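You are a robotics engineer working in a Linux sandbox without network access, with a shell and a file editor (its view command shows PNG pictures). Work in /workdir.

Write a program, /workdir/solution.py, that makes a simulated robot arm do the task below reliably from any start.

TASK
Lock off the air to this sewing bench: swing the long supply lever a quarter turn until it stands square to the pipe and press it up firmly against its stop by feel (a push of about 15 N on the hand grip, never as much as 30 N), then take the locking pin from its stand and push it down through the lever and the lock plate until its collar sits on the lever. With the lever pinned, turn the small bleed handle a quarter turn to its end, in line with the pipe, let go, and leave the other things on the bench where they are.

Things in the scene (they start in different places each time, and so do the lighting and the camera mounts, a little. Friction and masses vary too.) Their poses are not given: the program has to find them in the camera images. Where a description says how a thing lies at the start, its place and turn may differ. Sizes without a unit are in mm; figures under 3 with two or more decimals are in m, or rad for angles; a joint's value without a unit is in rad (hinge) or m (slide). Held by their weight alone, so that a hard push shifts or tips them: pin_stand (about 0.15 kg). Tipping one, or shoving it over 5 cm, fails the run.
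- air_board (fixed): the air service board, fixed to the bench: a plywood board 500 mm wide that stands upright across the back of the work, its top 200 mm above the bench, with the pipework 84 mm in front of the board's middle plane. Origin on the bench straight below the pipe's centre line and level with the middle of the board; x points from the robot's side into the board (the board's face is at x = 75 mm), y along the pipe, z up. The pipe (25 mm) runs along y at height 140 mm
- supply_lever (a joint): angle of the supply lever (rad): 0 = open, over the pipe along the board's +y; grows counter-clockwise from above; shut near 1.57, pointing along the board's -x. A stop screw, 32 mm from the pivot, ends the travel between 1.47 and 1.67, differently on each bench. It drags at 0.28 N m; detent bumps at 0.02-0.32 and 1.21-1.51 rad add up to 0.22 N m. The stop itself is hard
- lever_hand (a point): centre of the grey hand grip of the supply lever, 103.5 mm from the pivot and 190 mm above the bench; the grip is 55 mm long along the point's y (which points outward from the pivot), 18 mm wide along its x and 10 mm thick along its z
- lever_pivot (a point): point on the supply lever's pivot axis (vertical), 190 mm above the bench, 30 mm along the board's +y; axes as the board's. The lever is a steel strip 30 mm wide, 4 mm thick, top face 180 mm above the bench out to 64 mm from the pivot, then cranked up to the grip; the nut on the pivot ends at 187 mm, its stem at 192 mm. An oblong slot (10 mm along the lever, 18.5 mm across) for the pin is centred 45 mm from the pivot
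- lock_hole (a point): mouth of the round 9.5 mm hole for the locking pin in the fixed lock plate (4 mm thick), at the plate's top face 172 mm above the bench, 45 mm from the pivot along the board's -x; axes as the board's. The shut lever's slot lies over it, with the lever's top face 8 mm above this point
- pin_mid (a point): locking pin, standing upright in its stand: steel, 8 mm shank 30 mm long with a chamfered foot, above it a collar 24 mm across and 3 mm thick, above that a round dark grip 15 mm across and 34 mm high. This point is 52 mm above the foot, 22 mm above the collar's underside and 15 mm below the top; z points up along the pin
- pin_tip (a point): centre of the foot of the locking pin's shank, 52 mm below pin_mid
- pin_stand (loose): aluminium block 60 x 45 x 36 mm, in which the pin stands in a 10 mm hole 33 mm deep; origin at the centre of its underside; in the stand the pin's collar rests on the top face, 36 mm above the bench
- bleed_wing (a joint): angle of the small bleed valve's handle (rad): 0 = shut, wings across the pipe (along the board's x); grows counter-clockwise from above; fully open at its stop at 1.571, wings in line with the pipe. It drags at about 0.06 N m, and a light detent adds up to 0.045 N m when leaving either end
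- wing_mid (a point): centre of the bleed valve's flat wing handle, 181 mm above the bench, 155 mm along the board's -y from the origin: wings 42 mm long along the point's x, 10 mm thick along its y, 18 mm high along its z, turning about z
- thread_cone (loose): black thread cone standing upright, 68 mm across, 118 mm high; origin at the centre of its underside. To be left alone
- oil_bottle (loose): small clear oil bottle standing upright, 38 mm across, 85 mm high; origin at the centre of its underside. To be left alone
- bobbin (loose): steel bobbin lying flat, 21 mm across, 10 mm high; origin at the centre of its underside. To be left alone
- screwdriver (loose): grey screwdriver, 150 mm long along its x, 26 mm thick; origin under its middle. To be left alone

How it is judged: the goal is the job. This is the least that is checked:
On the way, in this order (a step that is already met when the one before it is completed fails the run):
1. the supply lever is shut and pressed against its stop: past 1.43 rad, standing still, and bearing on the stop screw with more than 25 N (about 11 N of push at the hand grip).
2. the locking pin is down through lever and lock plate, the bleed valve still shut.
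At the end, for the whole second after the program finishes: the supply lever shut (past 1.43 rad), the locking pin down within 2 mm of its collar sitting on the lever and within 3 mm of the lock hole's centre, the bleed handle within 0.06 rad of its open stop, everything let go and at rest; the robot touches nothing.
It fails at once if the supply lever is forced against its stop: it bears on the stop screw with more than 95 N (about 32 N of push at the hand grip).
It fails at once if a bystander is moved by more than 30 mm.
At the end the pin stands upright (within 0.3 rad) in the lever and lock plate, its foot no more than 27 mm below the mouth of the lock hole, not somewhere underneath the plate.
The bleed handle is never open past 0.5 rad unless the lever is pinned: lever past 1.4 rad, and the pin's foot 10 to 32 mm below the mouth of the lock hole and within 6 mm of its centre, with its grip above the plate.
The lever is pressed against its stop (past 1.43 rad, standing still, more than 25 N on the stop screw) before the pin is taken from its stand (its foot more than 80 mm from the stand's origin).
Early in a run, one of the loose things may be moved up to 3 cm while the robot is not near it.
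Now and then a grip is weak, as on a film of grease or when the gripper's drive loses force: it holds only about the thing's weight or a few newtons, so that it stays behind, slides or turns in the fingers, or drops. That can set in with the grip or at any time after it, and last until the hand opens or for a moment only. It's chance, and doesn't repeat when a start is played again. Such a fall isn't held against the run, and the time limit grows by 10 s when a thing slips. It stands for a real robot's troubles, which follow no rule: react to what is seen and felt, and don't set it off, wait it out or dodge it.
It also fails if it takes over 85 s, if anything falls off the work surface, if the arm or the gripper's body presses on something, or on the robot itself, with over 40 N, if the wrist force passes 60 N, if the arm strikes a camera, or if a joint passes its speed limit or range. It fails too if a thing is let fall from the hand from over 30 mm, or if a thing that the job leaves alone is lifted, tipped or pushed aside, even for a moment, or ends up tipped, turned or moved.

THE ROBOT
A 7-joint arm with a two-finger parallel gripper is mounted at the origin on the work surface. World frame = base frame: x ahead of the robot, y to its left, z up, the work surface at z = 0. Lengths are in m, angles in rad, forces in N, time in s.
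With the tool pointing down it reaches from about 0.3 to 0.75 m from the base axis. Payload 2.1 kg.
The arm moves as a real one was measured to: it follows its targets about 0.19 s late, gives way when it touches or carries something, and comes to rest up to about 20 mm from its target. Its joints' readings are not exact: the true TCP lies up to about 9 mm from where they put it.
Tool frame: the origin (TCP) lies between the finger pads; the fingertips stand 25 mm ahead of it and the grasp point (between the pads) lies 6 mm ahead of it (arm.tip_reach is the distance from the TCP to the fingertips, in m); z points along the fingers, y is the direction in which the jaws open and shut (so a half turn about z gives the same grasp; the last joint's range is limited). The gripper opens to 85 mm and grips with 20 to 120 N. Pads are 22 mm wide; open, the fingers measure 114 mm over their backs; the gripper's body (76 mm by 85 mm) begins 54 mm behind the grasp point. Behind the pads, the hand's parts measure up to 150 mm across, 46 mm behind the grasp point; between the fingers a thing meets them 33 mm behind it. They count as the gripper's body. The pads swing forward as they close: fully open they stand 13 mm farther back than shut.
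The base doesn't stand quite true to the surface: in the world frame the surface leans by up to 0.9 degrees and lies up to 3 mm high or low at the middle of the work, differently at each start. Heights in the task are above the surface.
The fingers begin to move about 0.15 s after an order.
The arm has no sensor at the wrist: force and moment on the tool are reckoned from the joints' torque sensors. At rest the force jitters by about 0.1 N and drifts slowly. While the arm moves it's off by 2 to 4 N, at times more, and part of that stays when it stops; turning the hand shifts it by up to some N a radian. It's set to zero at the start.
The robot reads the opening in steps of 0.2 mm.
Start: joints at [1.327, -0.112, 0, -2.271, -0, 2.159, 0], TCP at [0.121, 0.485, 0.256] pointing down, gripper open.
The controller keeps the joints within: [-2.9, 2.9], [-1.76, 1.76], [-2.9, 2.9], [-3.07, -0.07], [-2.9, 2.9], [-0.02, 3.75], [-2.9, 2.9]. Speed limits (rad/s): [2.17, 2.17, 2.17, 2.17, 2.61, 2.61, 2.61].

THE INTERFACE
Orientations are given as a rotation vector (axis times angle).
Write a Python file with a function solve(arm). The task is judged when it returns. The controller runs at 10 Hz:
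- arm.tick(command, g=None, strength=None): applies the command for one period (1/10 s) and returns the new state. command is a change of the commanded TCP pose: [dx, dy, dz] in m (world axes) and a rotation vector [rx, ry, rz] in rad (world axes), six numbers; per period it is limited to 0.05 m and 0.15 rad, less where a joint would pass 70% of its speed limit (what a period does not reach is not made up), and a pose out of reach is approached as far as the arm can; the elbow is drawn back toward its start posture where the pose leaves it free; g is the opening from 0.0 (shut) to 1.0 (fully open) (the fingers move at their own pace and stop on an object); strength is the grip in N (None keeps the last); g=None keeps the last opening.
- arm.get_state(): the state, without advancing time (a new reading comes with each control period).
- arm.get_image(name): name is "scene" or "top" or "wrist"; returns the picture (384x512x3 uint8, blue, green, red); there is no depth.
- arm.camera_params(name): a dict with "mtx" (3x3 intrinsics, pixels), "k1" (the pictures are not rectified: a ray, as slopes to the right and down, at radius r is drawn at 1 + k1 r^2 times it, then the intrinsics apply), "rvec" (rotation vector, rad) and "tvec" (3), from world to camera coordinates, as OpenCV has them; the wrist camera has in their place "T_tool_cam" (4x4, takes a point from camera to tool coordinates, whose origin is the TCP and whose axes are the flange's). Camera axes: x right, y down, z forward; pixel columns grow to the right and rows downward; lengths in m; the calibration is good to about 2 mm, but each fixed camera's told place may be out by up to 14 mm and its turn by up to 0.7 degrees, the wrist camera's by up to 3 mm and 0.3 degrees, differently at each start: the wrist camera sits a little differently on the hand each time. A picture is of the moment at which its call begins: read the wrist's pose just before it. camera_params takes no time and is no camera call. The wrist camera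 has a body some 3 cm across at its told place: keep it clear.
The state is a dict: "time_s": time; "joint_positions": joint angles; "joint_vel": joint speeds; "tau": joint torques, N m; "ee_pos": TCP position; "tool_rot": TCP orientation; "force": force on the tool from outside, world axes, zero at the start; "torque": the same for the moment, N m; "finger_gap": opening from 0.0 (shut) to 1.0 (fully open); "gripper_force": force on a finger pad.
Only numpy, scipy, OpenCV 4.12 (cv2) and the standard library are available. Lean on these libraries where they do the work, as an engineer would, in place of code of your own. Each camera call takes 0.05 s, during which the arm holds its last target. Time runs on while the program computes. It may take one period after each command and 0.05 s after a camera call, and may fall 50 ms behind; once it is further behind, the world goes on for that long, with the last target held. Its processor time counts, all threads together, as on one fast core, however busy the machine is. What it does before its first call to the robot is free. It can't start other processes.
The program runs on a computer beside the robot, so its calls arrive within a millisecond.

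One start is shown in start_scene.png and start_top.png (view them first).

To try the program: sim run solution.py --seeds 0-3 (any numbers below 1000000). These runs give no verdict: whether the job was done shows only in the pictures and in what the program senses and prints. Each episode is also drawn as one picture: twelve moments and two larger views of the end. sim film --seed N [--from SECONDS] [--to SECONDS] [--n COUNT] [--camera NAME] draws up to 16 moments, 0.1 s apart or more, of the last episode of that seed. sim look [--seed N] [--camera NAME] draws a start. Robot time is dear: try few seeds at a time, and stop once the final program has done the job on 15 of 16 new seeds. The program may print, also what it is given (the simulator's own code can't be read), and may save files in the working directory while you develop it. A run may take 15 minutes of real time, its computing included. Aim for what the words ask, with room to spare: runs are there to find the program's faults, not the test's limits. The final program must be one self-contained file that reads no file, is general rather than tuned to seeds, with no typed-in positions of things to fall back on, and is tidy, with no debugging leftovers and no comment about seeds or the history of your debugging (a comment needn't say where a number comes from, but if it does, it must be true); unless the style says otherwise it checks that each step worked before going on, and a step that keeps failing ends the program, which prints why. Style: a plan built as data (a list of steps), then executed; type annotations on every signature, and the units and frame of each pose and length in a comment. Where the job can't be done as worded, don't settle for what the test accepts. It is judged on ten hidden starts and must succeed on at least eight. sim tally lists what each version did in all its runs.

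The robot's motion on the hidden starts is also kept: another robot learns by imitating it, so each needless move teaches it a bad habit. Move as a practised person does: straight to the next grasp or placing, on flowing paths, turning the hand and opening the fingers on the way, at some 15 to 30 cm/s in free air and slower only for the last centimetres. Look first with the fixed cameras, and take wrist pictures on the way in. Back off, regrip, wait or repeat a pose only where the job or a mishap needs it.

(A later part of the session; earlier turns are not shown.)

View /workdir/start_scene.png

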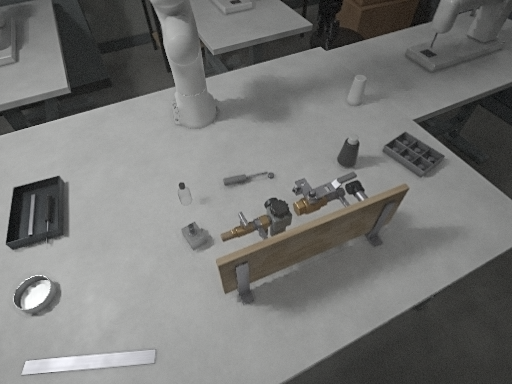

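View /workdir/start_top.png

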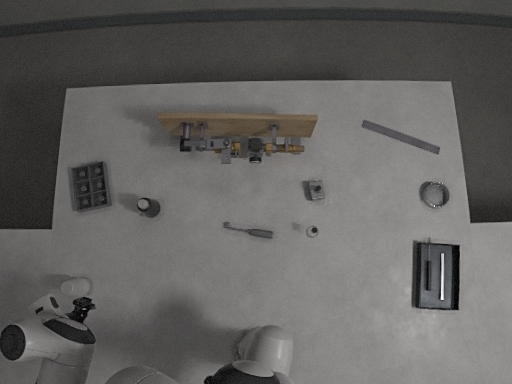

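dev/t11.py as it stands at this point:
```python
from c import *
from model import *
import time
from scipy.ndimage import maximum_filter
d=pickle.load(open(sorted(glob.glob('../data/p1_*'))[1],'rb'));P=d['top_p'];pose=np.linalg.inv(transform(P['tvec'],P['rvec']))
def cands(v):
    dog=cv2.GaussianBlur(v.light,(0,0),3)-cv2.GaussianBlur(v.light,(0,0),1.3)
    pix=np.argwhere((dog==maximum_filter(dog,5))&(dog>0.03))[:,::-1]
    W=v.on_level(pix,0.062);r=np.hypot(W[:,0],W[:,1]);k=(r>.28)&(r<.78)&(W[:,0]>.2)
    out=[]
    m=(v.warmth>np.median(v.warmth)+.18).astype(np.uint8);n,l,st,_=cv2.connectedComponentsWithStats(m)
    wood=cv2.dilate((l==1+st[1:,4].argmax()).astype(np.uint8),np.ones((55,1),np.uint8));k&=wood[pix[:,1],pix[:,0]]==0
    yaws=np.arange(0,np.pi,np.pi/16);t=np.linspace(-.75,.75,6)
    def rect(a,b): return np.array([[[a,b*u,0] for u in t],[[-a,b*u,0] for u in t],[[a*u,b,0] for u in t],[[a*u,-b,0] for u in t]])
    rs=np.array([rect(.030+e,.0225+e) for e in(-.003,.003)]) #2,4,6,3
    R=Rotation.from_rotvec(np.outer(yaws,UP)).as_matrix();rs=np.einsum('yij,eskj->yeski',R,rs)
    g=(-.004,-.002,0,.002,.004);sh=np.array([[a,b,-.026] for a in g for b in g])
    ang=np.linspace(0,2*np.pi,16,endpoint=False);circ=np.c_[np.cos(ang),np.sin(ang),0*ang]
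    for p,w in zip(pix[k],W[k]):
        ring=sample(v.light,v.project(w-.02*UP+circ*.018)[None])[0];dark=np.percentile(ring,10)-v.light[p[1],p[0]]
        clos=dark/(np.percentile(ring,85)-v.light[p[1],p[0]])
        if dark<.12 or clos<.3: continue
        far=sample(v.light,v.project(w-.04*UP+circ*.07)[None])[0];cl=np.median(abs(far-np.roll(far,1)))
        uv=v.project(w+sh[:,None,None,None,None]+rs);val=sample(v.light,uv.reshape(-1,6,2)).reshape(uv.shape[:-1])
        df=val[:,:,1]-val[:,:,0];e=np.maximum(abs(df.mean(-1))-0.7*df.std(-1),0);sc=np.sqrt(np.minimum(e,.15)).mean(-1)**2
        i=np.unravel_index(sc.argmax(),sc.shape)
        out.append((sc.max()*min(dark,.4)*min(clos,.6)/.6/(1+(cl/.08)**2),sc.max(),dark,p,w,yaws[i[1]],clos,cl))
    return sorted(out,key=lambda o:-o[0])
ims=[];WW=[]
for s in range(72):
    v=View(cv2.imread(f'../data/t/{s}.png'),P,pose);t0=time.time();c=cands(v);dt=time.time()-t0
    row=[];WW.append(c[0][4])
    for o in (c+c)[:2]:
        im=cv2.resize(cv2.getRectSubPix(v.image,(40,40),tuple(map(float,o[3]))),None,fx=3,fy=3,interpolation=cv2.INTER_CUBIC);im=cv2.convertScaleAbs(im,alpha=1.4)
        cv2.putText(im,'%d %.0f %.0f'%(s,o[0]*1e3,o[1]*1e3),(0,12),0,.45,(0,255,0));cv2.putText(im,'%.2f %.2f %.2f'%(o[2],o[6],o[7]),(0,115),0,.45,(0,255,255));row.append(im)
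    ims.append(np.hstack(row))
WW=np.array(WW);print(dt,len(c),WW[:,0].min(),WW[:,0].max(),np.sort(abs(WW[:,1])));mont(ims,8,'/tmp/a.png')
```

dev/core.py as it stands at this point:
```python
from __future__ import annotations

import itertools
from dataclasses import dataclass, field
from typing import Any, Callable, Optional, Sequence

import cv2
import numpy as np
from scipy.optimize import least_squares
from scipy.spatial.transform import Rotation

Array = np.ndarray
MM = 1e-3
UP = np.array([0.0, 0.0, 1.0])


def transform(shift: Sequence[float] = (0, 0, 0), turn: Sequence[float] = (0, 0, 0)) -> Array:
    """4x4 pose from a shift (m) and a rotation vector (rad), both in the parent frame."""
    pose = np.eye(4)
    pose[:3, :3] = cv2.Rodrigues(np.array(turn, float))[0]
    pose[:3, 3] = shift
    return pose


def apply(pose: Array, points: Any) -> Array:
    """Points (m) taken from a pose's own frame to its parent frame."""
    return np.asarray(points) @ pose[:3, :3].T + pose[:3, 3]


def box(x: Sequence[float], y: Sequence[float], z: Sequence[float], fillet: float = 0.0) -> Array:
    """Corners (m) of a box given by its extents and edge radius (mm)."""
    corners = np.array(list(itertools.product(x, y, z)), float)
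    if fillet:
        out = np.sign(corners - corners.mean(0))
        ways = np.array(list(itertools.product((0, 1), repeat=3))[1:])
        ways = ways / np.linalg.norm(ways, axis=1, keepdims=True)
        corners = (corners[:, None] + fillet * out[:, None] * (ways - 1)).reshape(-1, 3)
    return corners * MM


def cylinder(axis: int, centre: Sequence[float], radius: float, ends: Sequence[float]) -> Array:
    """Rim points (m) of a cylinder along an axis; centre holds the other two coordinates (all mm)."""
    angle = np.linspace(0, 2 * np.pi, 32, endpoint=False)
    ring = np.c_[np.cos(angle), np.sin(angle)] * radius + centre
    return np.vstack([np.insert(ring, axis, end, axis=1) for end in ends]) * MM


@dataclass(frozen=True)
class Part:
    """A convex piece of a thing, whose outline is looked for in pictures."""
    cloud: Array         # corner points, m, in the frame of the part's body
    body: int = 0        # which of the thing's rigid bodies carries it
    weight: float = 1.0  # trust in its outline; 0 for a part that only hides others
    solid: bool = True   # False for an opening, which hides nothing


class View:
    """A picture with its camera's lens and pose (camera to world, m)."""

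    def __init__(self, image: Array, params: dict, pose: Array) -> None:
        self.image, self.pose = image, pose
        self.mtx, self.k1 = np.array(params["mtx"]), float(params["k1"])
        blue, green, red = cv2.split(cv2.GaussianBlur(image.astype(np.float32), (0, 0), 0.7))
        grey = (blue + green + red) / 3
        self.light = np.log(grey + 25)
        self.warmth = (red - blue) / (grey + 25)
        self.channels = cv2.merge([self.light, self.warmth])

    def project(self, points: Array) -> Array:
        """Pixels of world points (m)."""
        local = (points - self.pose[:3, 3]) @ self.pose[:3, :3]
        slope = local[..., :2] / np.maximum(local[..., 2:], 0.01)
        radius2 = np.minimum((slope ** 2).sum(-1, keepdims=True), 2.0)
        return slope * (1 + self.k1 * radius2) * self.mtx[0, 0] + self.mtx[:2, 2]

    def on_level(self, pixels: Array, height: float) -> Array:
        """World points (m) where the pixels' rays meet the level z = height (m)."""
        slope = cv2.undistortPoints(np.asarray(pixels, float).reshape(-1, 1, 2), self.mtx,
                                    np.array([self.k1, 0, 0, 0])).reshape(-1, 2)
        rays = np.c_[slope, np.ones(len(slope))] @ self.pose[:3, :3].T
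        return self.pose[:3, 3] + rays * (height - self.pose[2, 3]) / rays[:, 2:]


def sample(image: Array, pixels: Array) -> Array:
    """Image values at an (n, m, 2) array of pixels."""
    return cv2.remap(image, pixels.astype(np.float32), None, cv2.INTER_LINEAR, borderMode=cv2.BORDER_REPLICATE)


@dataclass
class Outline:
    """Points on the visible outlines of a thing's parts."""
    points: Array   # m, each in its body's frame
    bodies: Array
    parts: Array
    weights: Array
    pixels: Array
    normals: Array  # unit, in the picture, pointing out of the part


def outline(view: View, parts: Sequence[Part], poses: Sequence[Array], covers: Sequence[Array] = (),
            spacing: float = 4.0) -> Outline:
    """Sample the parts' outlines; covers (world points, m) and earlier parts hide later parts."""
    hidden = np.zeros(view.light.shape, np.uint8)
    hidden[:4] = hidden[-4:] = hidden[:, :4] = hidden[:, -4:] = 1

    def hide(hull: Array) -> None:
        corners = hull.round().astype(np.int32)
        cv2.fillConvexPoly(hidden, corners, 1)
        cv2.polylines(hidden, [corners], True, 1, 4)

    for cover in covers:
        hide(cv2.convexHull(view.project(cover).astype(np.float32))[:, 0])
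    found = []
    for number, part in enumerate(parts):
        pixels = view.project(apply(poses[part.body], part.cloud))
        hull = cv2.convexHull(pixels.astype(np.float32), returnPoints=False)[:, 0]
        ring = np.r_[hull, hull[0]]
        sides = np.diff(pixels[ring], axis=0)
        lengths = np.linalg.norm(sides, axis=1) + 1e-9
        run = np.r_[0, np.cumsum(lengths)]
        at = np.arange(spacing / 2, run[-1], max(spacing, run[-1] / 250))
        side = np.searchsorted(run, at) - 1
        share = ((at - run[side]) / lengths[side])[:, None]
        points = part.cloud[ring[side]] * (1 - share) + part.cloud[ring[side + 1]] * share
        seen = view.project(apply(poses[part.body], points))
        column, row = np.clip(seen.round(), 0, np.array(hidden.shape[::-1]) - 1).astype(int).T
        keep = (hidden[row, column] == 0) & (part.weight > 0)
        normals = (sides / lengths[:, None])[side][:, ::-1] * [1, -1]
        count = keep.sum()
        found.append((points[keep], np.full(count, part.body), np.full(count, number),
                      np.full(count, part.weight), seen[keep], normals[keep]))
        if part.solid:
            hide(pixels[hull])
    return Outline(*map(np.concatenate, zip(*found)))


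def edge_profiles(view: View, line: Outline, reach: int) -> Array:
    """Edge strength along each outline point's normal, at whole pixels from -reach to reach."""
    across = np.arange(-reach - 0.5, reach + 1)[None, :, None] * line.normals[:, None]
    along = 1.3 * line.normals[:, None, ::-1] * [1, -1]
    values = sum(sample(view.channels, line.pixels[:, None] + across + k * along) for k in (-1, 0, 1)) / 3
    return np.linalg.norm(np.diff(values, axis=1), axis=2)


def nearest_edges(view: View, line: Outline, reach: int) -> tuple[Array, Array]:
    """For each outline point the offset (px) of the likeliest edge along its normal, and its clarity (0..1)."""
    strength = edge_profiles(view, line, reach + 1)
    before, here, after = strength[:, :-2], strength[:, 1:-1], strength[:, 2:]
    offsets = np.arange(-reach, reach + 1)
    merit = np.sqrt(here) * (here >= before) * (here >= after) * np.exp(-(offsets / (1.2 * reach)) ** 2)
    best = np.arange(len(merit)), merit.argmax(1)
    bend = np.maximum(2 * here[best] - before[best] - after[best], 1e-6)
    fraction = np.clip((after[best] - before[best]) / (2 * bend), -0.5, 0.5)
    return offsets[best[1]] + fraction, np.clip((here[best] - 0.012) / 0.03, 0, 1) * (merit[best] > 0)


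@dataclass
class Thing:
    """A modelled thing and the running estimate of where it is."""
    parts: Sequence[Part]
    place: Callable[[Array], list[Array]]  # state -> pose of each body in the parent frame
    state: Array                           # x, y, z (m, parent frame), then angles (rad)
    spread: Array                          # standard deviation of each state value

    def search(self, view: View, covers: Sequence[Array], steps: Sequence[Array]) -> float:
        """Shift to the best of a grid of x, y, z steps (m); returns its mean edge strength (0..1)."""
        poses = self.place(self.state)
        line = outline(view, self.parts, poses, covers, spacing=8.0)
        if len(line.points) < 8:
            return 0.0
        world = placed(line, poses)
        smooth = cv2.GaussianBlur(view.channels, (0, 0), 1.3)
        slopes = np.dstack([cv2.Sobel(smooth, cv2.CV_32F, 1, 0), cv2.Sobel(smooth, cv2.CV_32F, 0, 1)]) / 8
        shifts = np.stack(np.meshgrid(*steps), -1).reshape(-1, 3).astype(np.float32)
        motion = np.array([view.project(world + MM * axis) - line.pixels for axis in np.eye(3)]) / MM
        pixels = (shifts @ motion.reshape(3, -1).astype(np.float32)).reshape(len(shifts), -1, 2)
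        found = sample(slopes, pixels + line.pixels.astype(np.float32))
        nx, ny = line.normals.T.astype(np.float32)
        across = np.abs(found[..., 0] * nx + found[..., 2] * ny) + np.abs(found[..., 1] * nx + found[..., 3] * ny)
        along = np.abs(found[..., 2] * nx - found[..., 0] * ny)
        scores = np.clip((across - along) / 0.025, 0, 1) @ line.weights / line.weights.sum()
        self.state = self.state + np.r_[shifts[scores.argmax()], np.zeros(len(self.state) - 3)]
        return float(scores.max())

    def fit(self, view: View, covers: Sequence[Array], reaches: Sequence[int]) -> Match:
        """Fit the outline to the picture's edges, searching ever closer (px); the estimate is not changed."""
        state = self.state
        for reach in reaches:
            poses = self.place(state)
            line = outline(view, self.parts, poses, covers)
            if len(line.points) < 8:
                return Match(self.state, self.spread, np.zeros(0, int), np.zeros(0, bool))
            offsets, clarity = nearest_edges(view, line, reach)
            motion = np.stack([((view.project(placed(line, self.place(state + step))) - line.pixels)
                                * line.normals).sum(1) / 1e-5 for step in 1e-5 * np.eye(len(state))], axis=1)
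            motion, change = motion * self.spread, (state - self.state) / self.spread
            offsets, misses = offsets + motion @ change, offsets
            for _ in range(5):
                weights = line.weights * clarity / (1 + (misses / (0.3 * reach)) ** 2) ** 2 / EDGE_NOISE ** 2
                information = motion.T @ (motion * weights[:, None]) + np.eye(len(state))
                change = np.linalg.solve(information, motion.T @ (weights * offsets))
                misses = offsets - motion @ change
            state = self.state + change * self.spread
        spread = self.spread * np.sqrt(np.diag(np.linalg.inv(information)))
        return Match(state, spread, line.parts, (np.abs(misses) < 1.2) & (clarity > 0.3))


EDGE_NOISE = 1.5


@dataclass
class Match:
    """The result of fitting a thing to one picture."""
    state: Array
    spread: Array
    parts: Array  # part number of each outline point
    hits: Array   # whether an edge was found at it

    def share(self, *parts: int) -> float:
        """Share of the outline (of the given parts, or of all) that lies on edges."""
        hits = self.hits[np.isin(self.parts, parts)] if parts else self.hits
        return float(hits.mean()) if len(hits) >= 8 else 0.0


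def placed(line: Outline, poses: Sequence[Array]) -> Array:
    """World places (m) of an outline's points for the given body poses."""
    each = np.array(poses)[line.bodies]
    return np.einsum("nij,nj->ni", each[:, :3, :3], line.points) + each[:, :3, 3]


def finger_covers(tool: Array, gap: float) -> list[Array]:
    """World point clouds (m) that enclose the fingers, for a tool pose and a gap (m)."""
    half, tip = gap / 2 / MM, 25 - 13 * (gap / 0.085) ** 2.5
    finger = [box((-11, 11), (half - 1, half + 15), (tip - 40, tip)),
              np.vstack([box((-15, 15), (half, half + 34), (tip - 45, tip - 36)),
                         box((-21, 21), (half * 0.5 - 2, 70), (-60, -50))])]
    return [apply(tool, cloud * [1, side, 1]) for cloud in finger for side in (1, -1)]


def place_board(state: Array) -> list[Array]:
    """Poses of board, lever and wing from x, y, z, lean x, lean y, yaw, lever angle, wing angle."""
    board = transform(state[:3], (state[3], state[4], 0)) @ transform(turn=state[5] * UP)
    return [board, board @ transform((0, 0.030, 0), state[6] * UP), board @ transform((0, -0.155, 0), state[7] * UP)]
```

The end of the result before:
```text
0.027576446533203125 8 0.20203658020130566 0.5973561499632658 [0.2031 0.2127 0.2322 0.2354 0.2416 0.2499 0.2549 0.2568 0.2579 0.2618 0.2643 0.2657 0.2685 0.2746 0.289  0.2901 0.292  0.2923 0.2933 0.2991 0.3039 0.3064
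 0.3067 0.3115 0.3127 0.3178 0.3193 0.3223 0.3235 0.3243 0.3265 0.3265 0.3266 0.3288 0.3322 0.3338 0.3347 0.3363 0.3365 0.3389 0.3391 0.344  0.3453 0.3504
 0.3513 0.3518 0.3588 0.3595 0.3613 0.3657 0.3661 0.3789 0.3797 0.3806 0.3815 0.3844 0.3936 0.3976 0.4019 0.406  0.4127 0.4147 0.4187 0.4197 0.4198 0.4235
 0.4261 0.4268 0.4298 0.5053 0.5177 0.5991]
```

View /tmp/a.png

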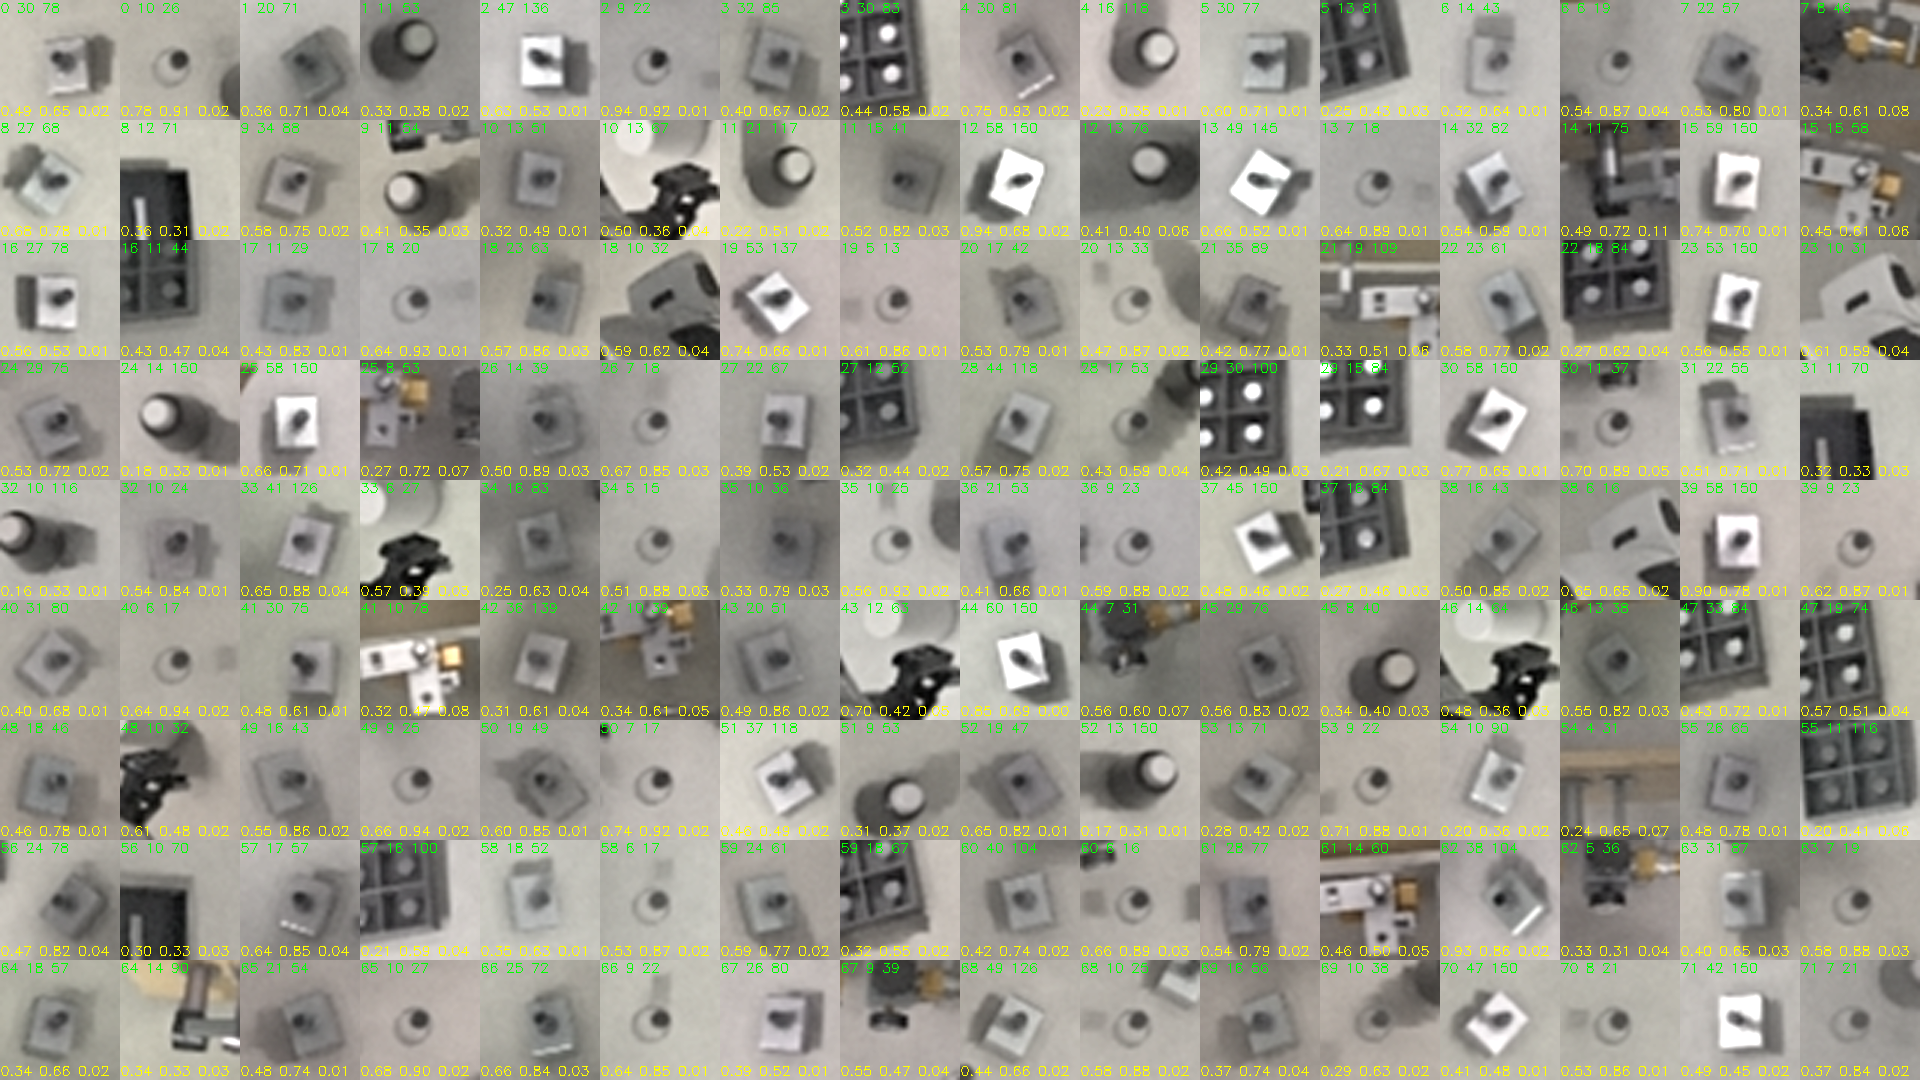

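```bash
cd /workdir/dev; python3 - <<'E'
s=open('t11.py').read()
a=s.index("        far=");b=s.index("    return sorted")
s=s[:a]+"""        far=sample(v.light,v.project(w-.04*UP+circ*.07)[None])[0];cl=np.percentile(far,70)-np.percentile(ring,30)
        if cl>.55: continue
        uv=v.project(w+sh[:,None,None,None,None]+rs);val=sample(v.channels,uv.reshape(-1,6,2)).reshape(uv.shape)
        df=val[:,:,1]-val[:,:,0];e=np.maximum(np.linalg.norm(df.mean(-2)*[1,2],axis=-1)-0.7*df[...,0].std(-1),0);sc=np.sort(np.minimum(e,.12),-1)[...,:3].mean(-1)
        i=np.unravel_index(sc.argmax(),sc.shape)
        out.append((sc.max()*min(dark,.3)*min(clos,.5)/.5,sc.max(),dark,p,w,yaws[i[1]],clos,cl))
"""+s[b:]
s=s.replace("np.ones((55,1)","np.ones((75,9)")
open('t11.py','w').write(s)
E
python3 t11.py
```

View /tmp/a.png

```text
0.0255584716796875 7 0.2715629845575792 0.677199349826526 [0.015  0.016  0.0797 0.1441 0.1613 0.1913 0.2031 0.2127 0.222  0.2322 0.2354 0.2416 0.2417 0.2439 0.2443 0.2499 0.2549 0.2568 0.2618 0.2643 0.2657 0.2685
 0.2746 0.2759 0.289  0.292  0.2933 0.2987 0.2991 0.3039 0.3067 0.3115 0.3127 0.3178 0.3223 0.3235 0.3265 0.3265 0.3266 0.3288 0.3322 0.3338 0.3347 0.3363
 0.3365 0.3389 0.344  0.3453 0.3504 0.3513 0.3518 0.3613 0.3657 0.3661 0.3725 0.3789 0.3797 0.3806 0.3815 0.3844 0.3976 0.4019 0.406  0.4127 0.4147 0.4187
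 0.4198 0.4235 0.4261 0.4268 0.4298 0.5954]
```

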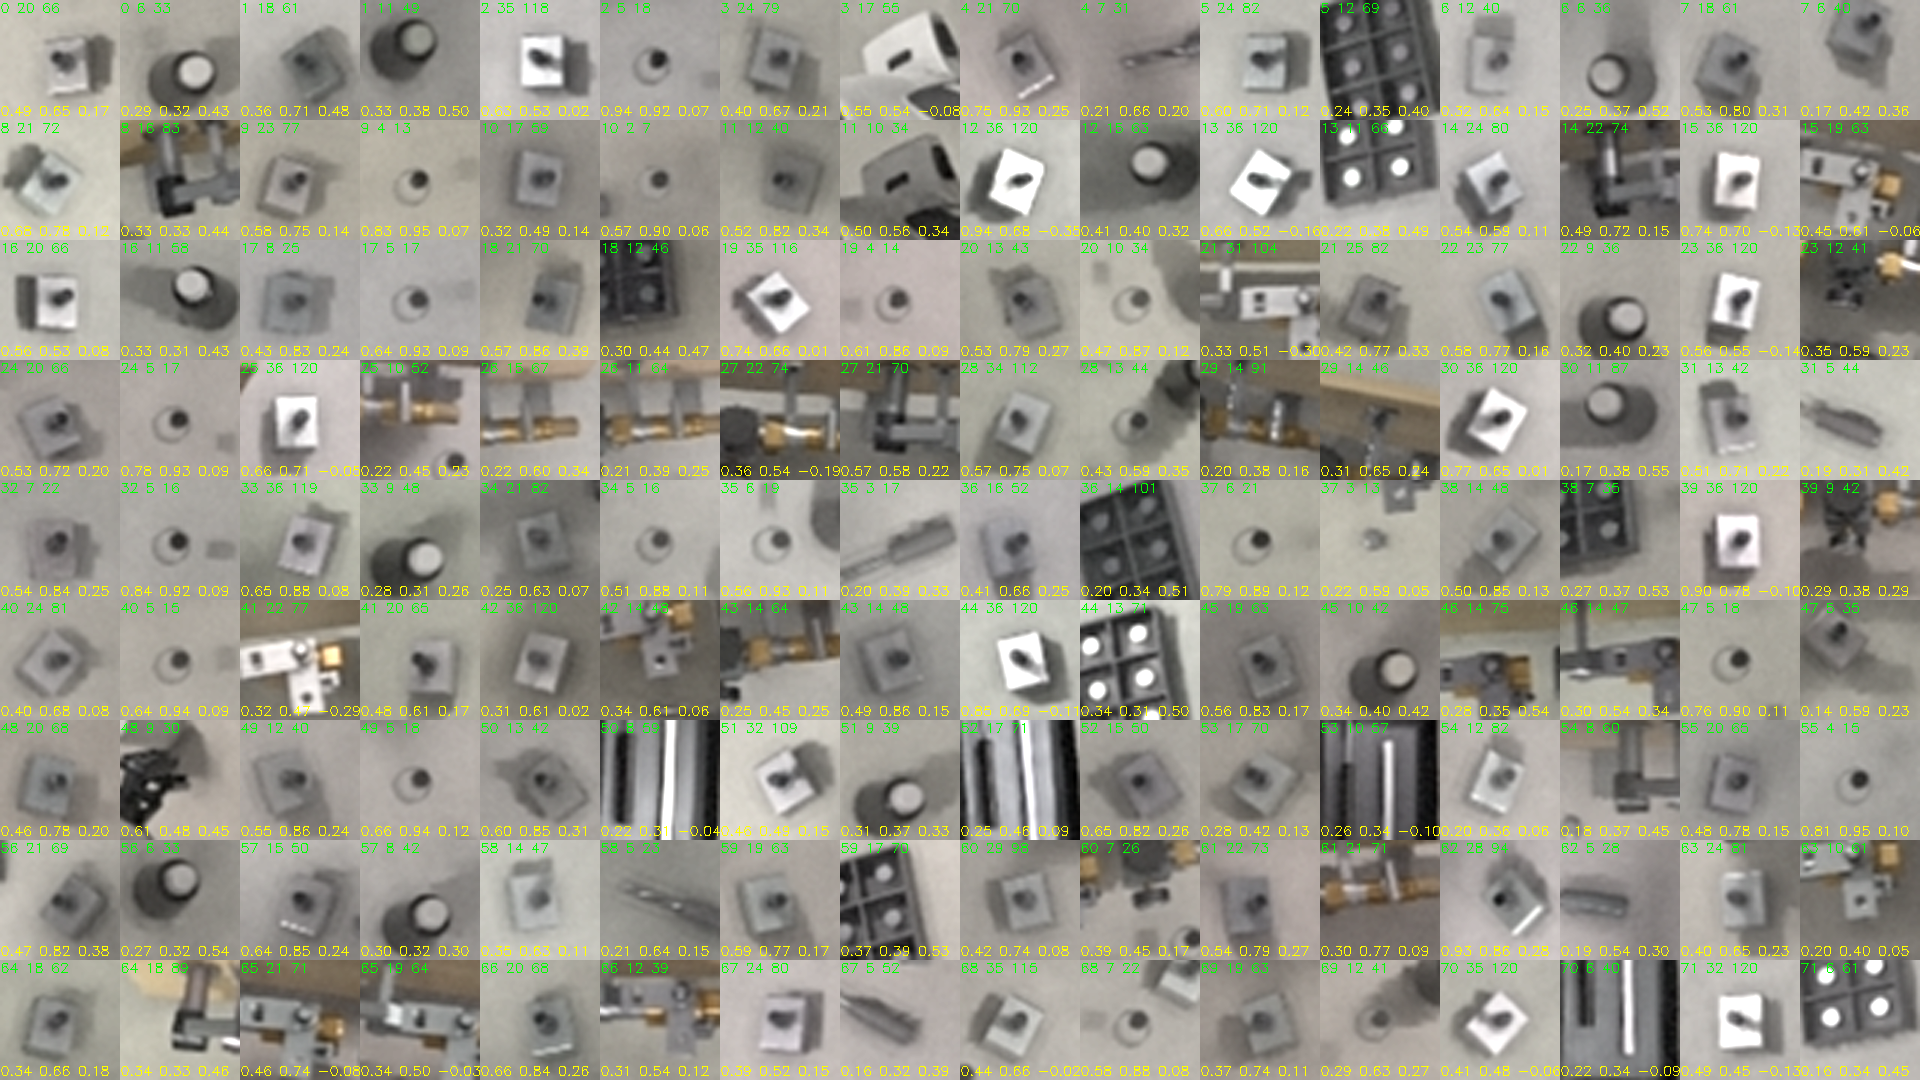

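```bash
cd /workdir/dev; python3 - <<'E'
import re
s=open('core.py').read()
s=s[:s.index("def place_board")]+'''def place_board(state: Array) -> list[Array]:
    """Poses of board, lever and wing from x, y, z of the lever's level over the board's origin (m, world),
    the lean about world x and y, the yaw, the lever's angle and the wing's angle (rad)."""
    board = transform(state[:3], (state[3], state[4], 0)) @ transform(-LEVER_TOP * UP, state[5] * UP)
    return [board, board @ transform(PIVOT, state[6] * UP), board @ transform(WING_AXIS, state[7] * UP)]

LEVER_TOP=.18
PIVOT=np.array([0,.03,0]);WING_AXIS=np.array([0,-.155,0])
PLANK=Part(box((75,93),(-250,250),(41,200)))

def find_board(top: View, scene: View) -> Array:
    """The board's state from the plywood's colour in the top picture, refined in both fixed pictures."""
    wood = (top.warmth > np.median(top.warmth) + 0.16).astype(np.uint8)
    count, labels, stats, _ = cv2.connectedComponentsWithStats(
        cv2.morphologyEx(wood, cv2.MORPH_OPEN, np.ones((3, 3), np.uint8)))
    pixels = np.argwhere(labels == 1 + stats[1:, cv2.CC_STAT_AREA].argmax())[:, ::-1]
    points = top.on_level(pixels, 0.2)
    corners = cv2.boxPoints(cv2.minAreaRect(points[:, :2].astype(np.float32)))
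    side = max(np.diff(corners[:3], axis=0), key=np.linalg.norm)
    frame = transform(turn=np.arctan(-side[0] / side[1]) * UP)
    local = apply(frame.T, points)
    origin = apply(frame, [local[:, 0].max() - 0.092, (local[:, 1].max() + local[:, 1].min()) / 2, LEVER_TOP])
    guess = np.r_[origin, 0, 0, np.arctan2(frame[1, 0], frame[0, 0]), 0.03, 0]
    states = []
    for view in (top, scene):
        plank = Thing([PLANK], place_board, guess, np.array([0.01, 0.01, 1e-4, 1e-4, 1e-4, 0.03, 1e-4, 1e-4]))
        if view is scene:
            steps = np.arange(-0.06, 0.061, 0.004)
            plank.search(view, [], (steps, steps, np.zeros(1)))
        match = plank.fit(view, [], (5, 3, 2))
        states.append(match.state);print(match.state.round(3),match.share()) if scene is not None and scene is not top else 0
        if scene is None: break
    return np.mean(states, axis=0)
'''
open('core.py','w').write(s)
s=open('t11.py').read()
a=s.index("    m=(v.warmth");b=s.index("    yaws=")
s=s[:a]+"""    B=place_board(find_board(v,None))[0];hull=cv2.convexHull(v.project(apply(B,np.vstack([box((-25,95),(-250,250),(130,200)),box((-65,0),(-85,50),(130,180))]))).astype(np.float32))
    k&=np.array([cv2.pointPolygonTest(hull,tuple(map(float,p)),False)<0 for p in pix])
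"""+s[b:]
s=s.replace("cl>.55","cl>.65").replace("min(clos,.5)/.5","min(clos,.6)/.6")
s+="""
mont([cv2.imread(f'../data/t/{s}.png') for s in (29,35,37,47,46,54)],3,'/tmp/b.png')
for f in sorted(glob.glob('../data/p1_*')):
    d=pickle.load(open(f,'rb'));print(find_board(*[View(d[n],d[n+'_p'],np.linalg.inv(transform(d[n+'_p']['tvec'],d[n+'_p']['rvec']))) for n in('top','scene')]))
"""
open('t11.py','w').write(s)
E
python3 t11.py
```

View /tmp/a.png

View /tmp/b.png

```text
0.02942824363708496 7 0.3132347577115009 0.6388768010442617 [0.0577 0.0797 0.0818 0.1175 0.1441 0.1847 0.1913 0.2031 0.2127 0.2322 0.2354 0.2416 0.2499 0.2549 0.2568 0.2579 0.2643 0.2657 0.2685 0.2746 0.289  0.2901
 0.292  0.2933 0.2991 0.3039 0.3067 0.3115 0.3127 0.3178 0.3223 0.3235 0.3243 0.3265 0.3265 0.3266 0.3288 0.3322 0.3338 0.3347 0.3363 0.3365 0.3389 0.3391
 0.344  0.3453 0.3504 0.3513 0.3518 0.3657 0.3661 0.3725 0.3789 0.3797 0.3806 0.3815 0.3844 0.3976 0.4019 0.406  0.4147 0.4187 0.4197 0.4198 0.4235 0.4261
 0.4268 0.4298 0.5033 0.5089 0.5177 0.5604]
[ 0.596  0.004  0.18  -0.     0.     0.174  0.03   0.   ] 0.8876404494382022
[ 0.618 -0.012  0.18  -0.     0.     0.191  0.03  -0.   ] 0.8448275862068966
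[ 0.6073 -0.0041  0.18   -0.      0.      0.1826  0.03    0.    ]
[ 0.6    0.077  0.18   0.     0.    -0.208  0.03  -0.   ] 0.9555555555555556
[ 0.576  0.077  0.18   0.    -0.    -0.191  0.03   0.   ] 0.8648648648648649
[ 0.5878  0.0768  0.18    0.     -0.     -0.1993  0.03   -0.    ]
```

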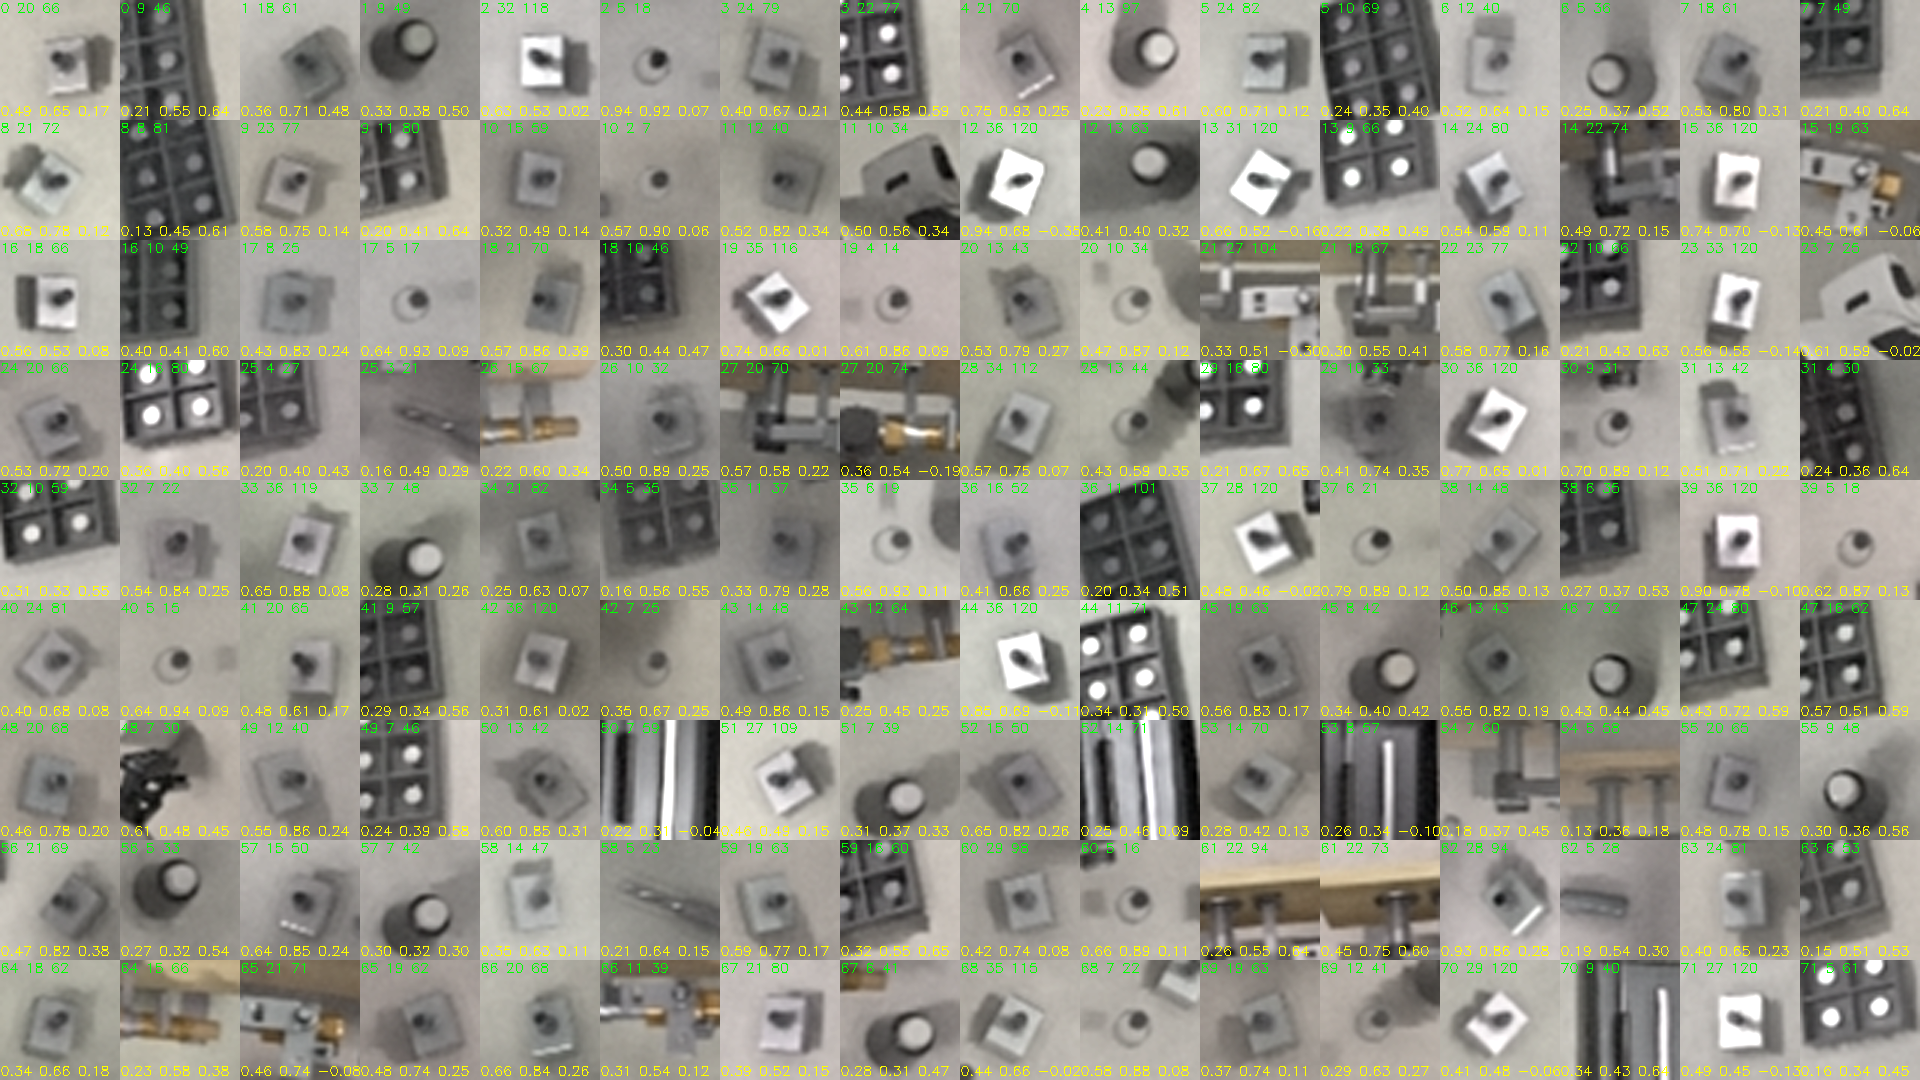

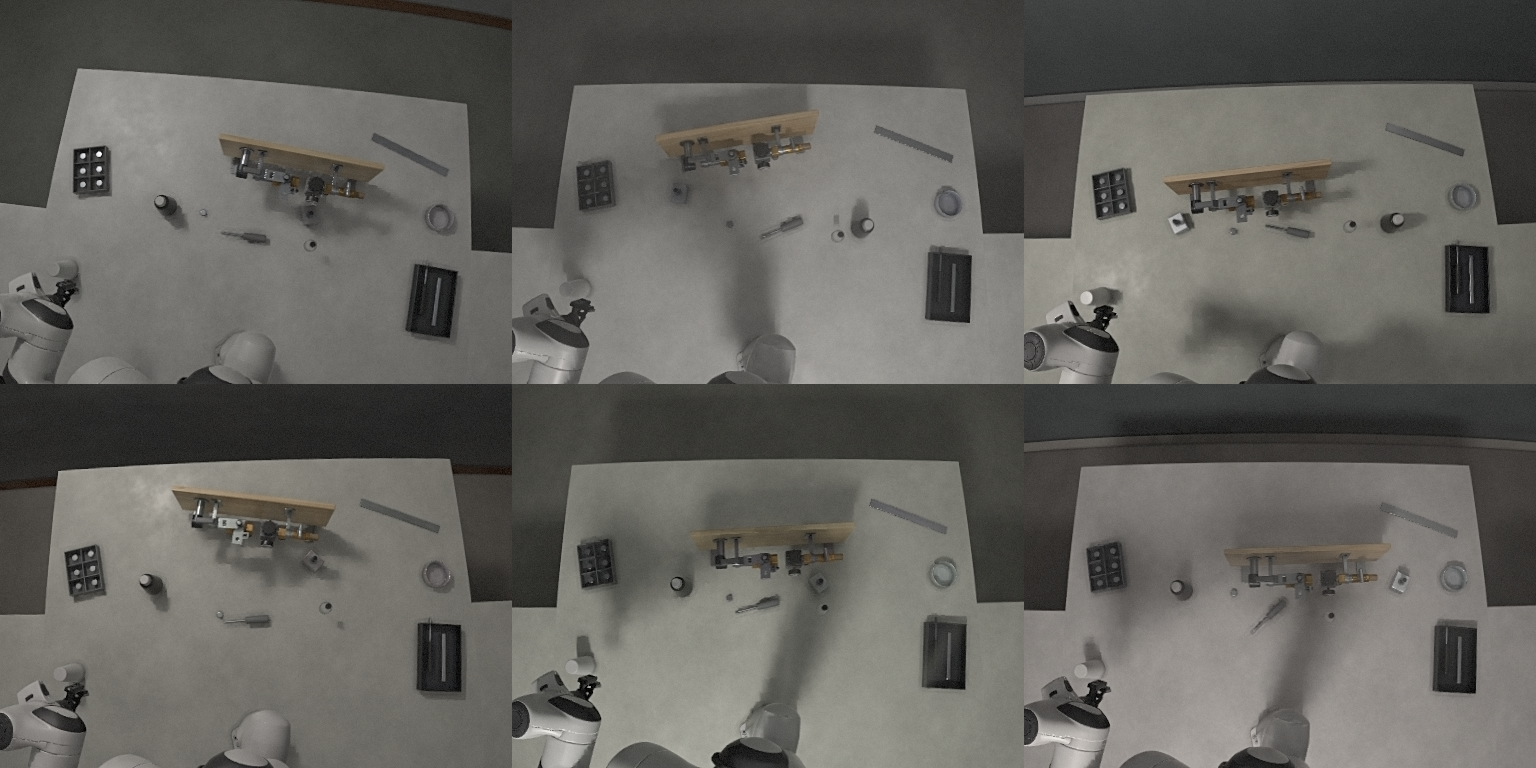

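```bash
cd /workdir/dev; python3 - <<'E'
s=open('core.py').read()
s=s.replace("""    wood = (top.warmth > np.median(top.warmth) + 0.16).astype(np.uint8)
""","""    work = np.zeros(top.light.shape, np.uint8)
    cv2.fillConvexPoly(work, cv2.convexHull(top.project(box((250, 800), (-500, 500), (0, 200))).astype(np.int32)), 1)
    bench, warmest = np.percentile(top.warmth[work > 0], (50, 98.5))
    wood = work & (top.warmth > (bench + warmest) / 2)
""").replace("print(match.state.round(3),match.share()) if scene is not None and scene is not top else 0","SH.append(match.share())")
s+="\nSH=[]\n"
open('core.py','w').write(s)
s=open('t11.py').read()
a=s.index("        out.append");b=s.index("    return sorted")
s=s[:a]+"""        G=np.array([[x,y,0] for x in(-.024,-.016,-.008,0,.008,.016,.024) for y in(-.016,-.008,0,.008,.016)]);G=G[np.hypot(G[:,0],G[:,1])>.017]
        face=sample(v.light,v.project(w+sh[i[0]]+G@R[i[1]].T)[None])[0];lo,mid,hi=np.percentile(face,(15,50,95));dark=mid-v.light[p[1],p[0]];rough=(hi-lo)/max(dark,.01)
        out.append((sc.max()*min(dark,.4)/(1+(rough/.5)**2)/(1+(max(cl,0)/.5)**4),sc.max(),dark,p,w,yaws[i[1]],rough,cl))
"""+s[b:]
s=s[:s.index("mont([cv2.imread")]+"print(np.round(SH,2))"
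s=s.replace("clos<.3","clos<.2").replace("box((-25,95),(-250,250),(130,200)),box((-65,0),(-85,50),(130,180))","box((75,95),(-250,250),(40,200)),box((-20,20),(-215,185),(125,190)),box((-62,0),(15,45),(170,172))")
open('t11.py','w').write(s)
E
python3 t11.py
```

View /tmp/a.png

```text
0.03336930274963379 8 0.20676046180839136 0.5973561499632658 [0.1847 0.1885 0.2031 0.2127 0.2127 0.2322 0.2354 0.2416 0.2499 0.2549 0.2568 0.2579 0.2618 0.2643 0.2657 0.2685 0.2746 0.2759 0.289  0.2901 0.292  0.2933
 0.2991 0.3039 0.3064 0.3115 0.3127 0.3178 0.3223 0.3235 0.3243 0.3265 0.3265 0.3266 0.3288 0.3322 0.3338 0.3347 0.3363 0.3365 0.3389 0.3391 0.344  0.3453
 0.3504 0.3513 0.3518 0.3588 0.3595 0.3613 0.3657 0.3661 0.3725 0.3789 0.3797 0.3806 0.3815 0.3844 0.3936 0.3976 0.4019 0.406  0.4127 0.4147 0.4187 0.4197
 0.4198 0.4235 0.4261 0.4268 0.4298 0.7239]
[0.94 0.9  0.89 0.86 0.87 0.92 0.86 0.97 0.95 0.91 0.69 0.93 0.9  0.87 0.6  0.88 0.84 0.82 0.63 0.88 0.77 1.   0.99 0.84 0.88 0.88 0.55 0.9  0.9  0.95 0.84
 0.86 0.61 0.86 0.89 0.97 0.96 0.95 0.91 0.83 0.9  0.93 0.92 0.93 0.91 0.96 0.76 0.99 0.91 0.93 0.97 0.8  0.92 0.87 0.66 0.86 0.79 0.89 0.87 0.99 0.67 0.91
 0.8  0.98 0.96 0.9  0.96 0.92 0.86 0.74 0.86 0.92]
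```

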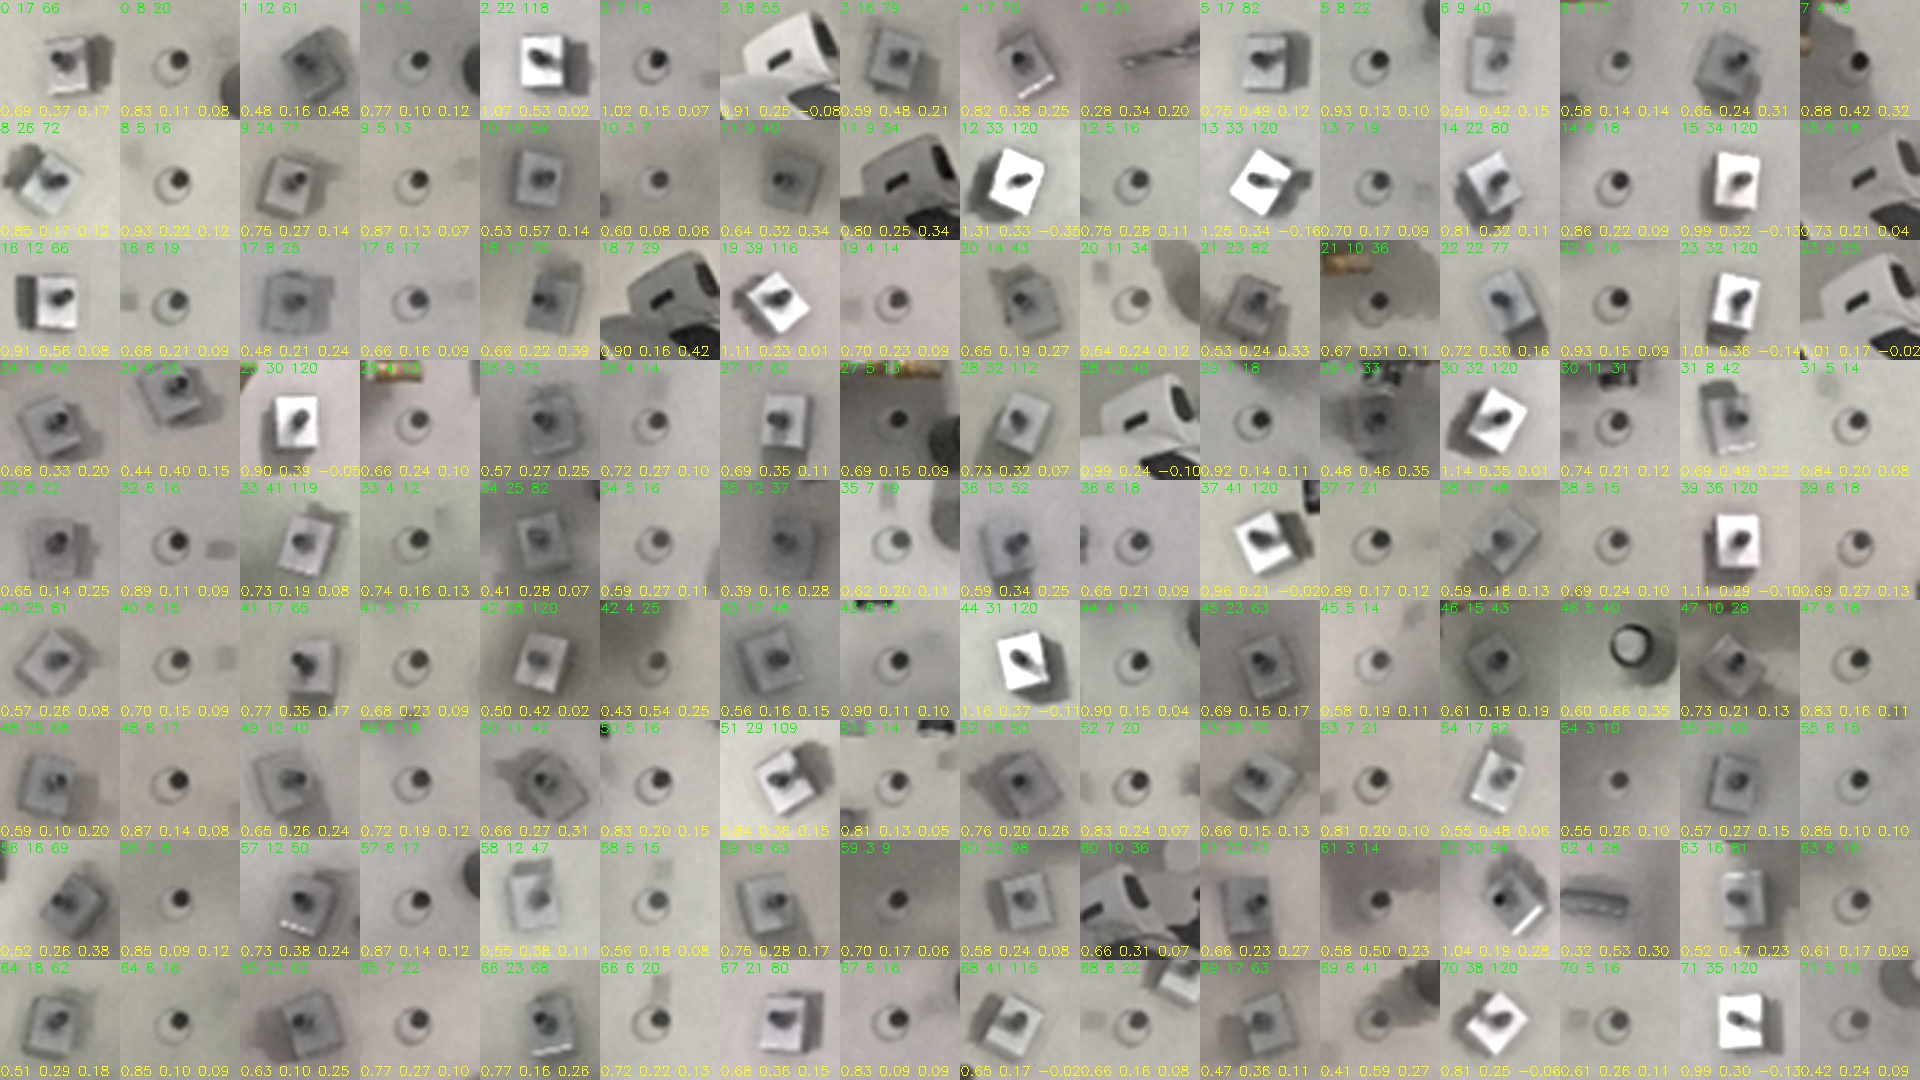

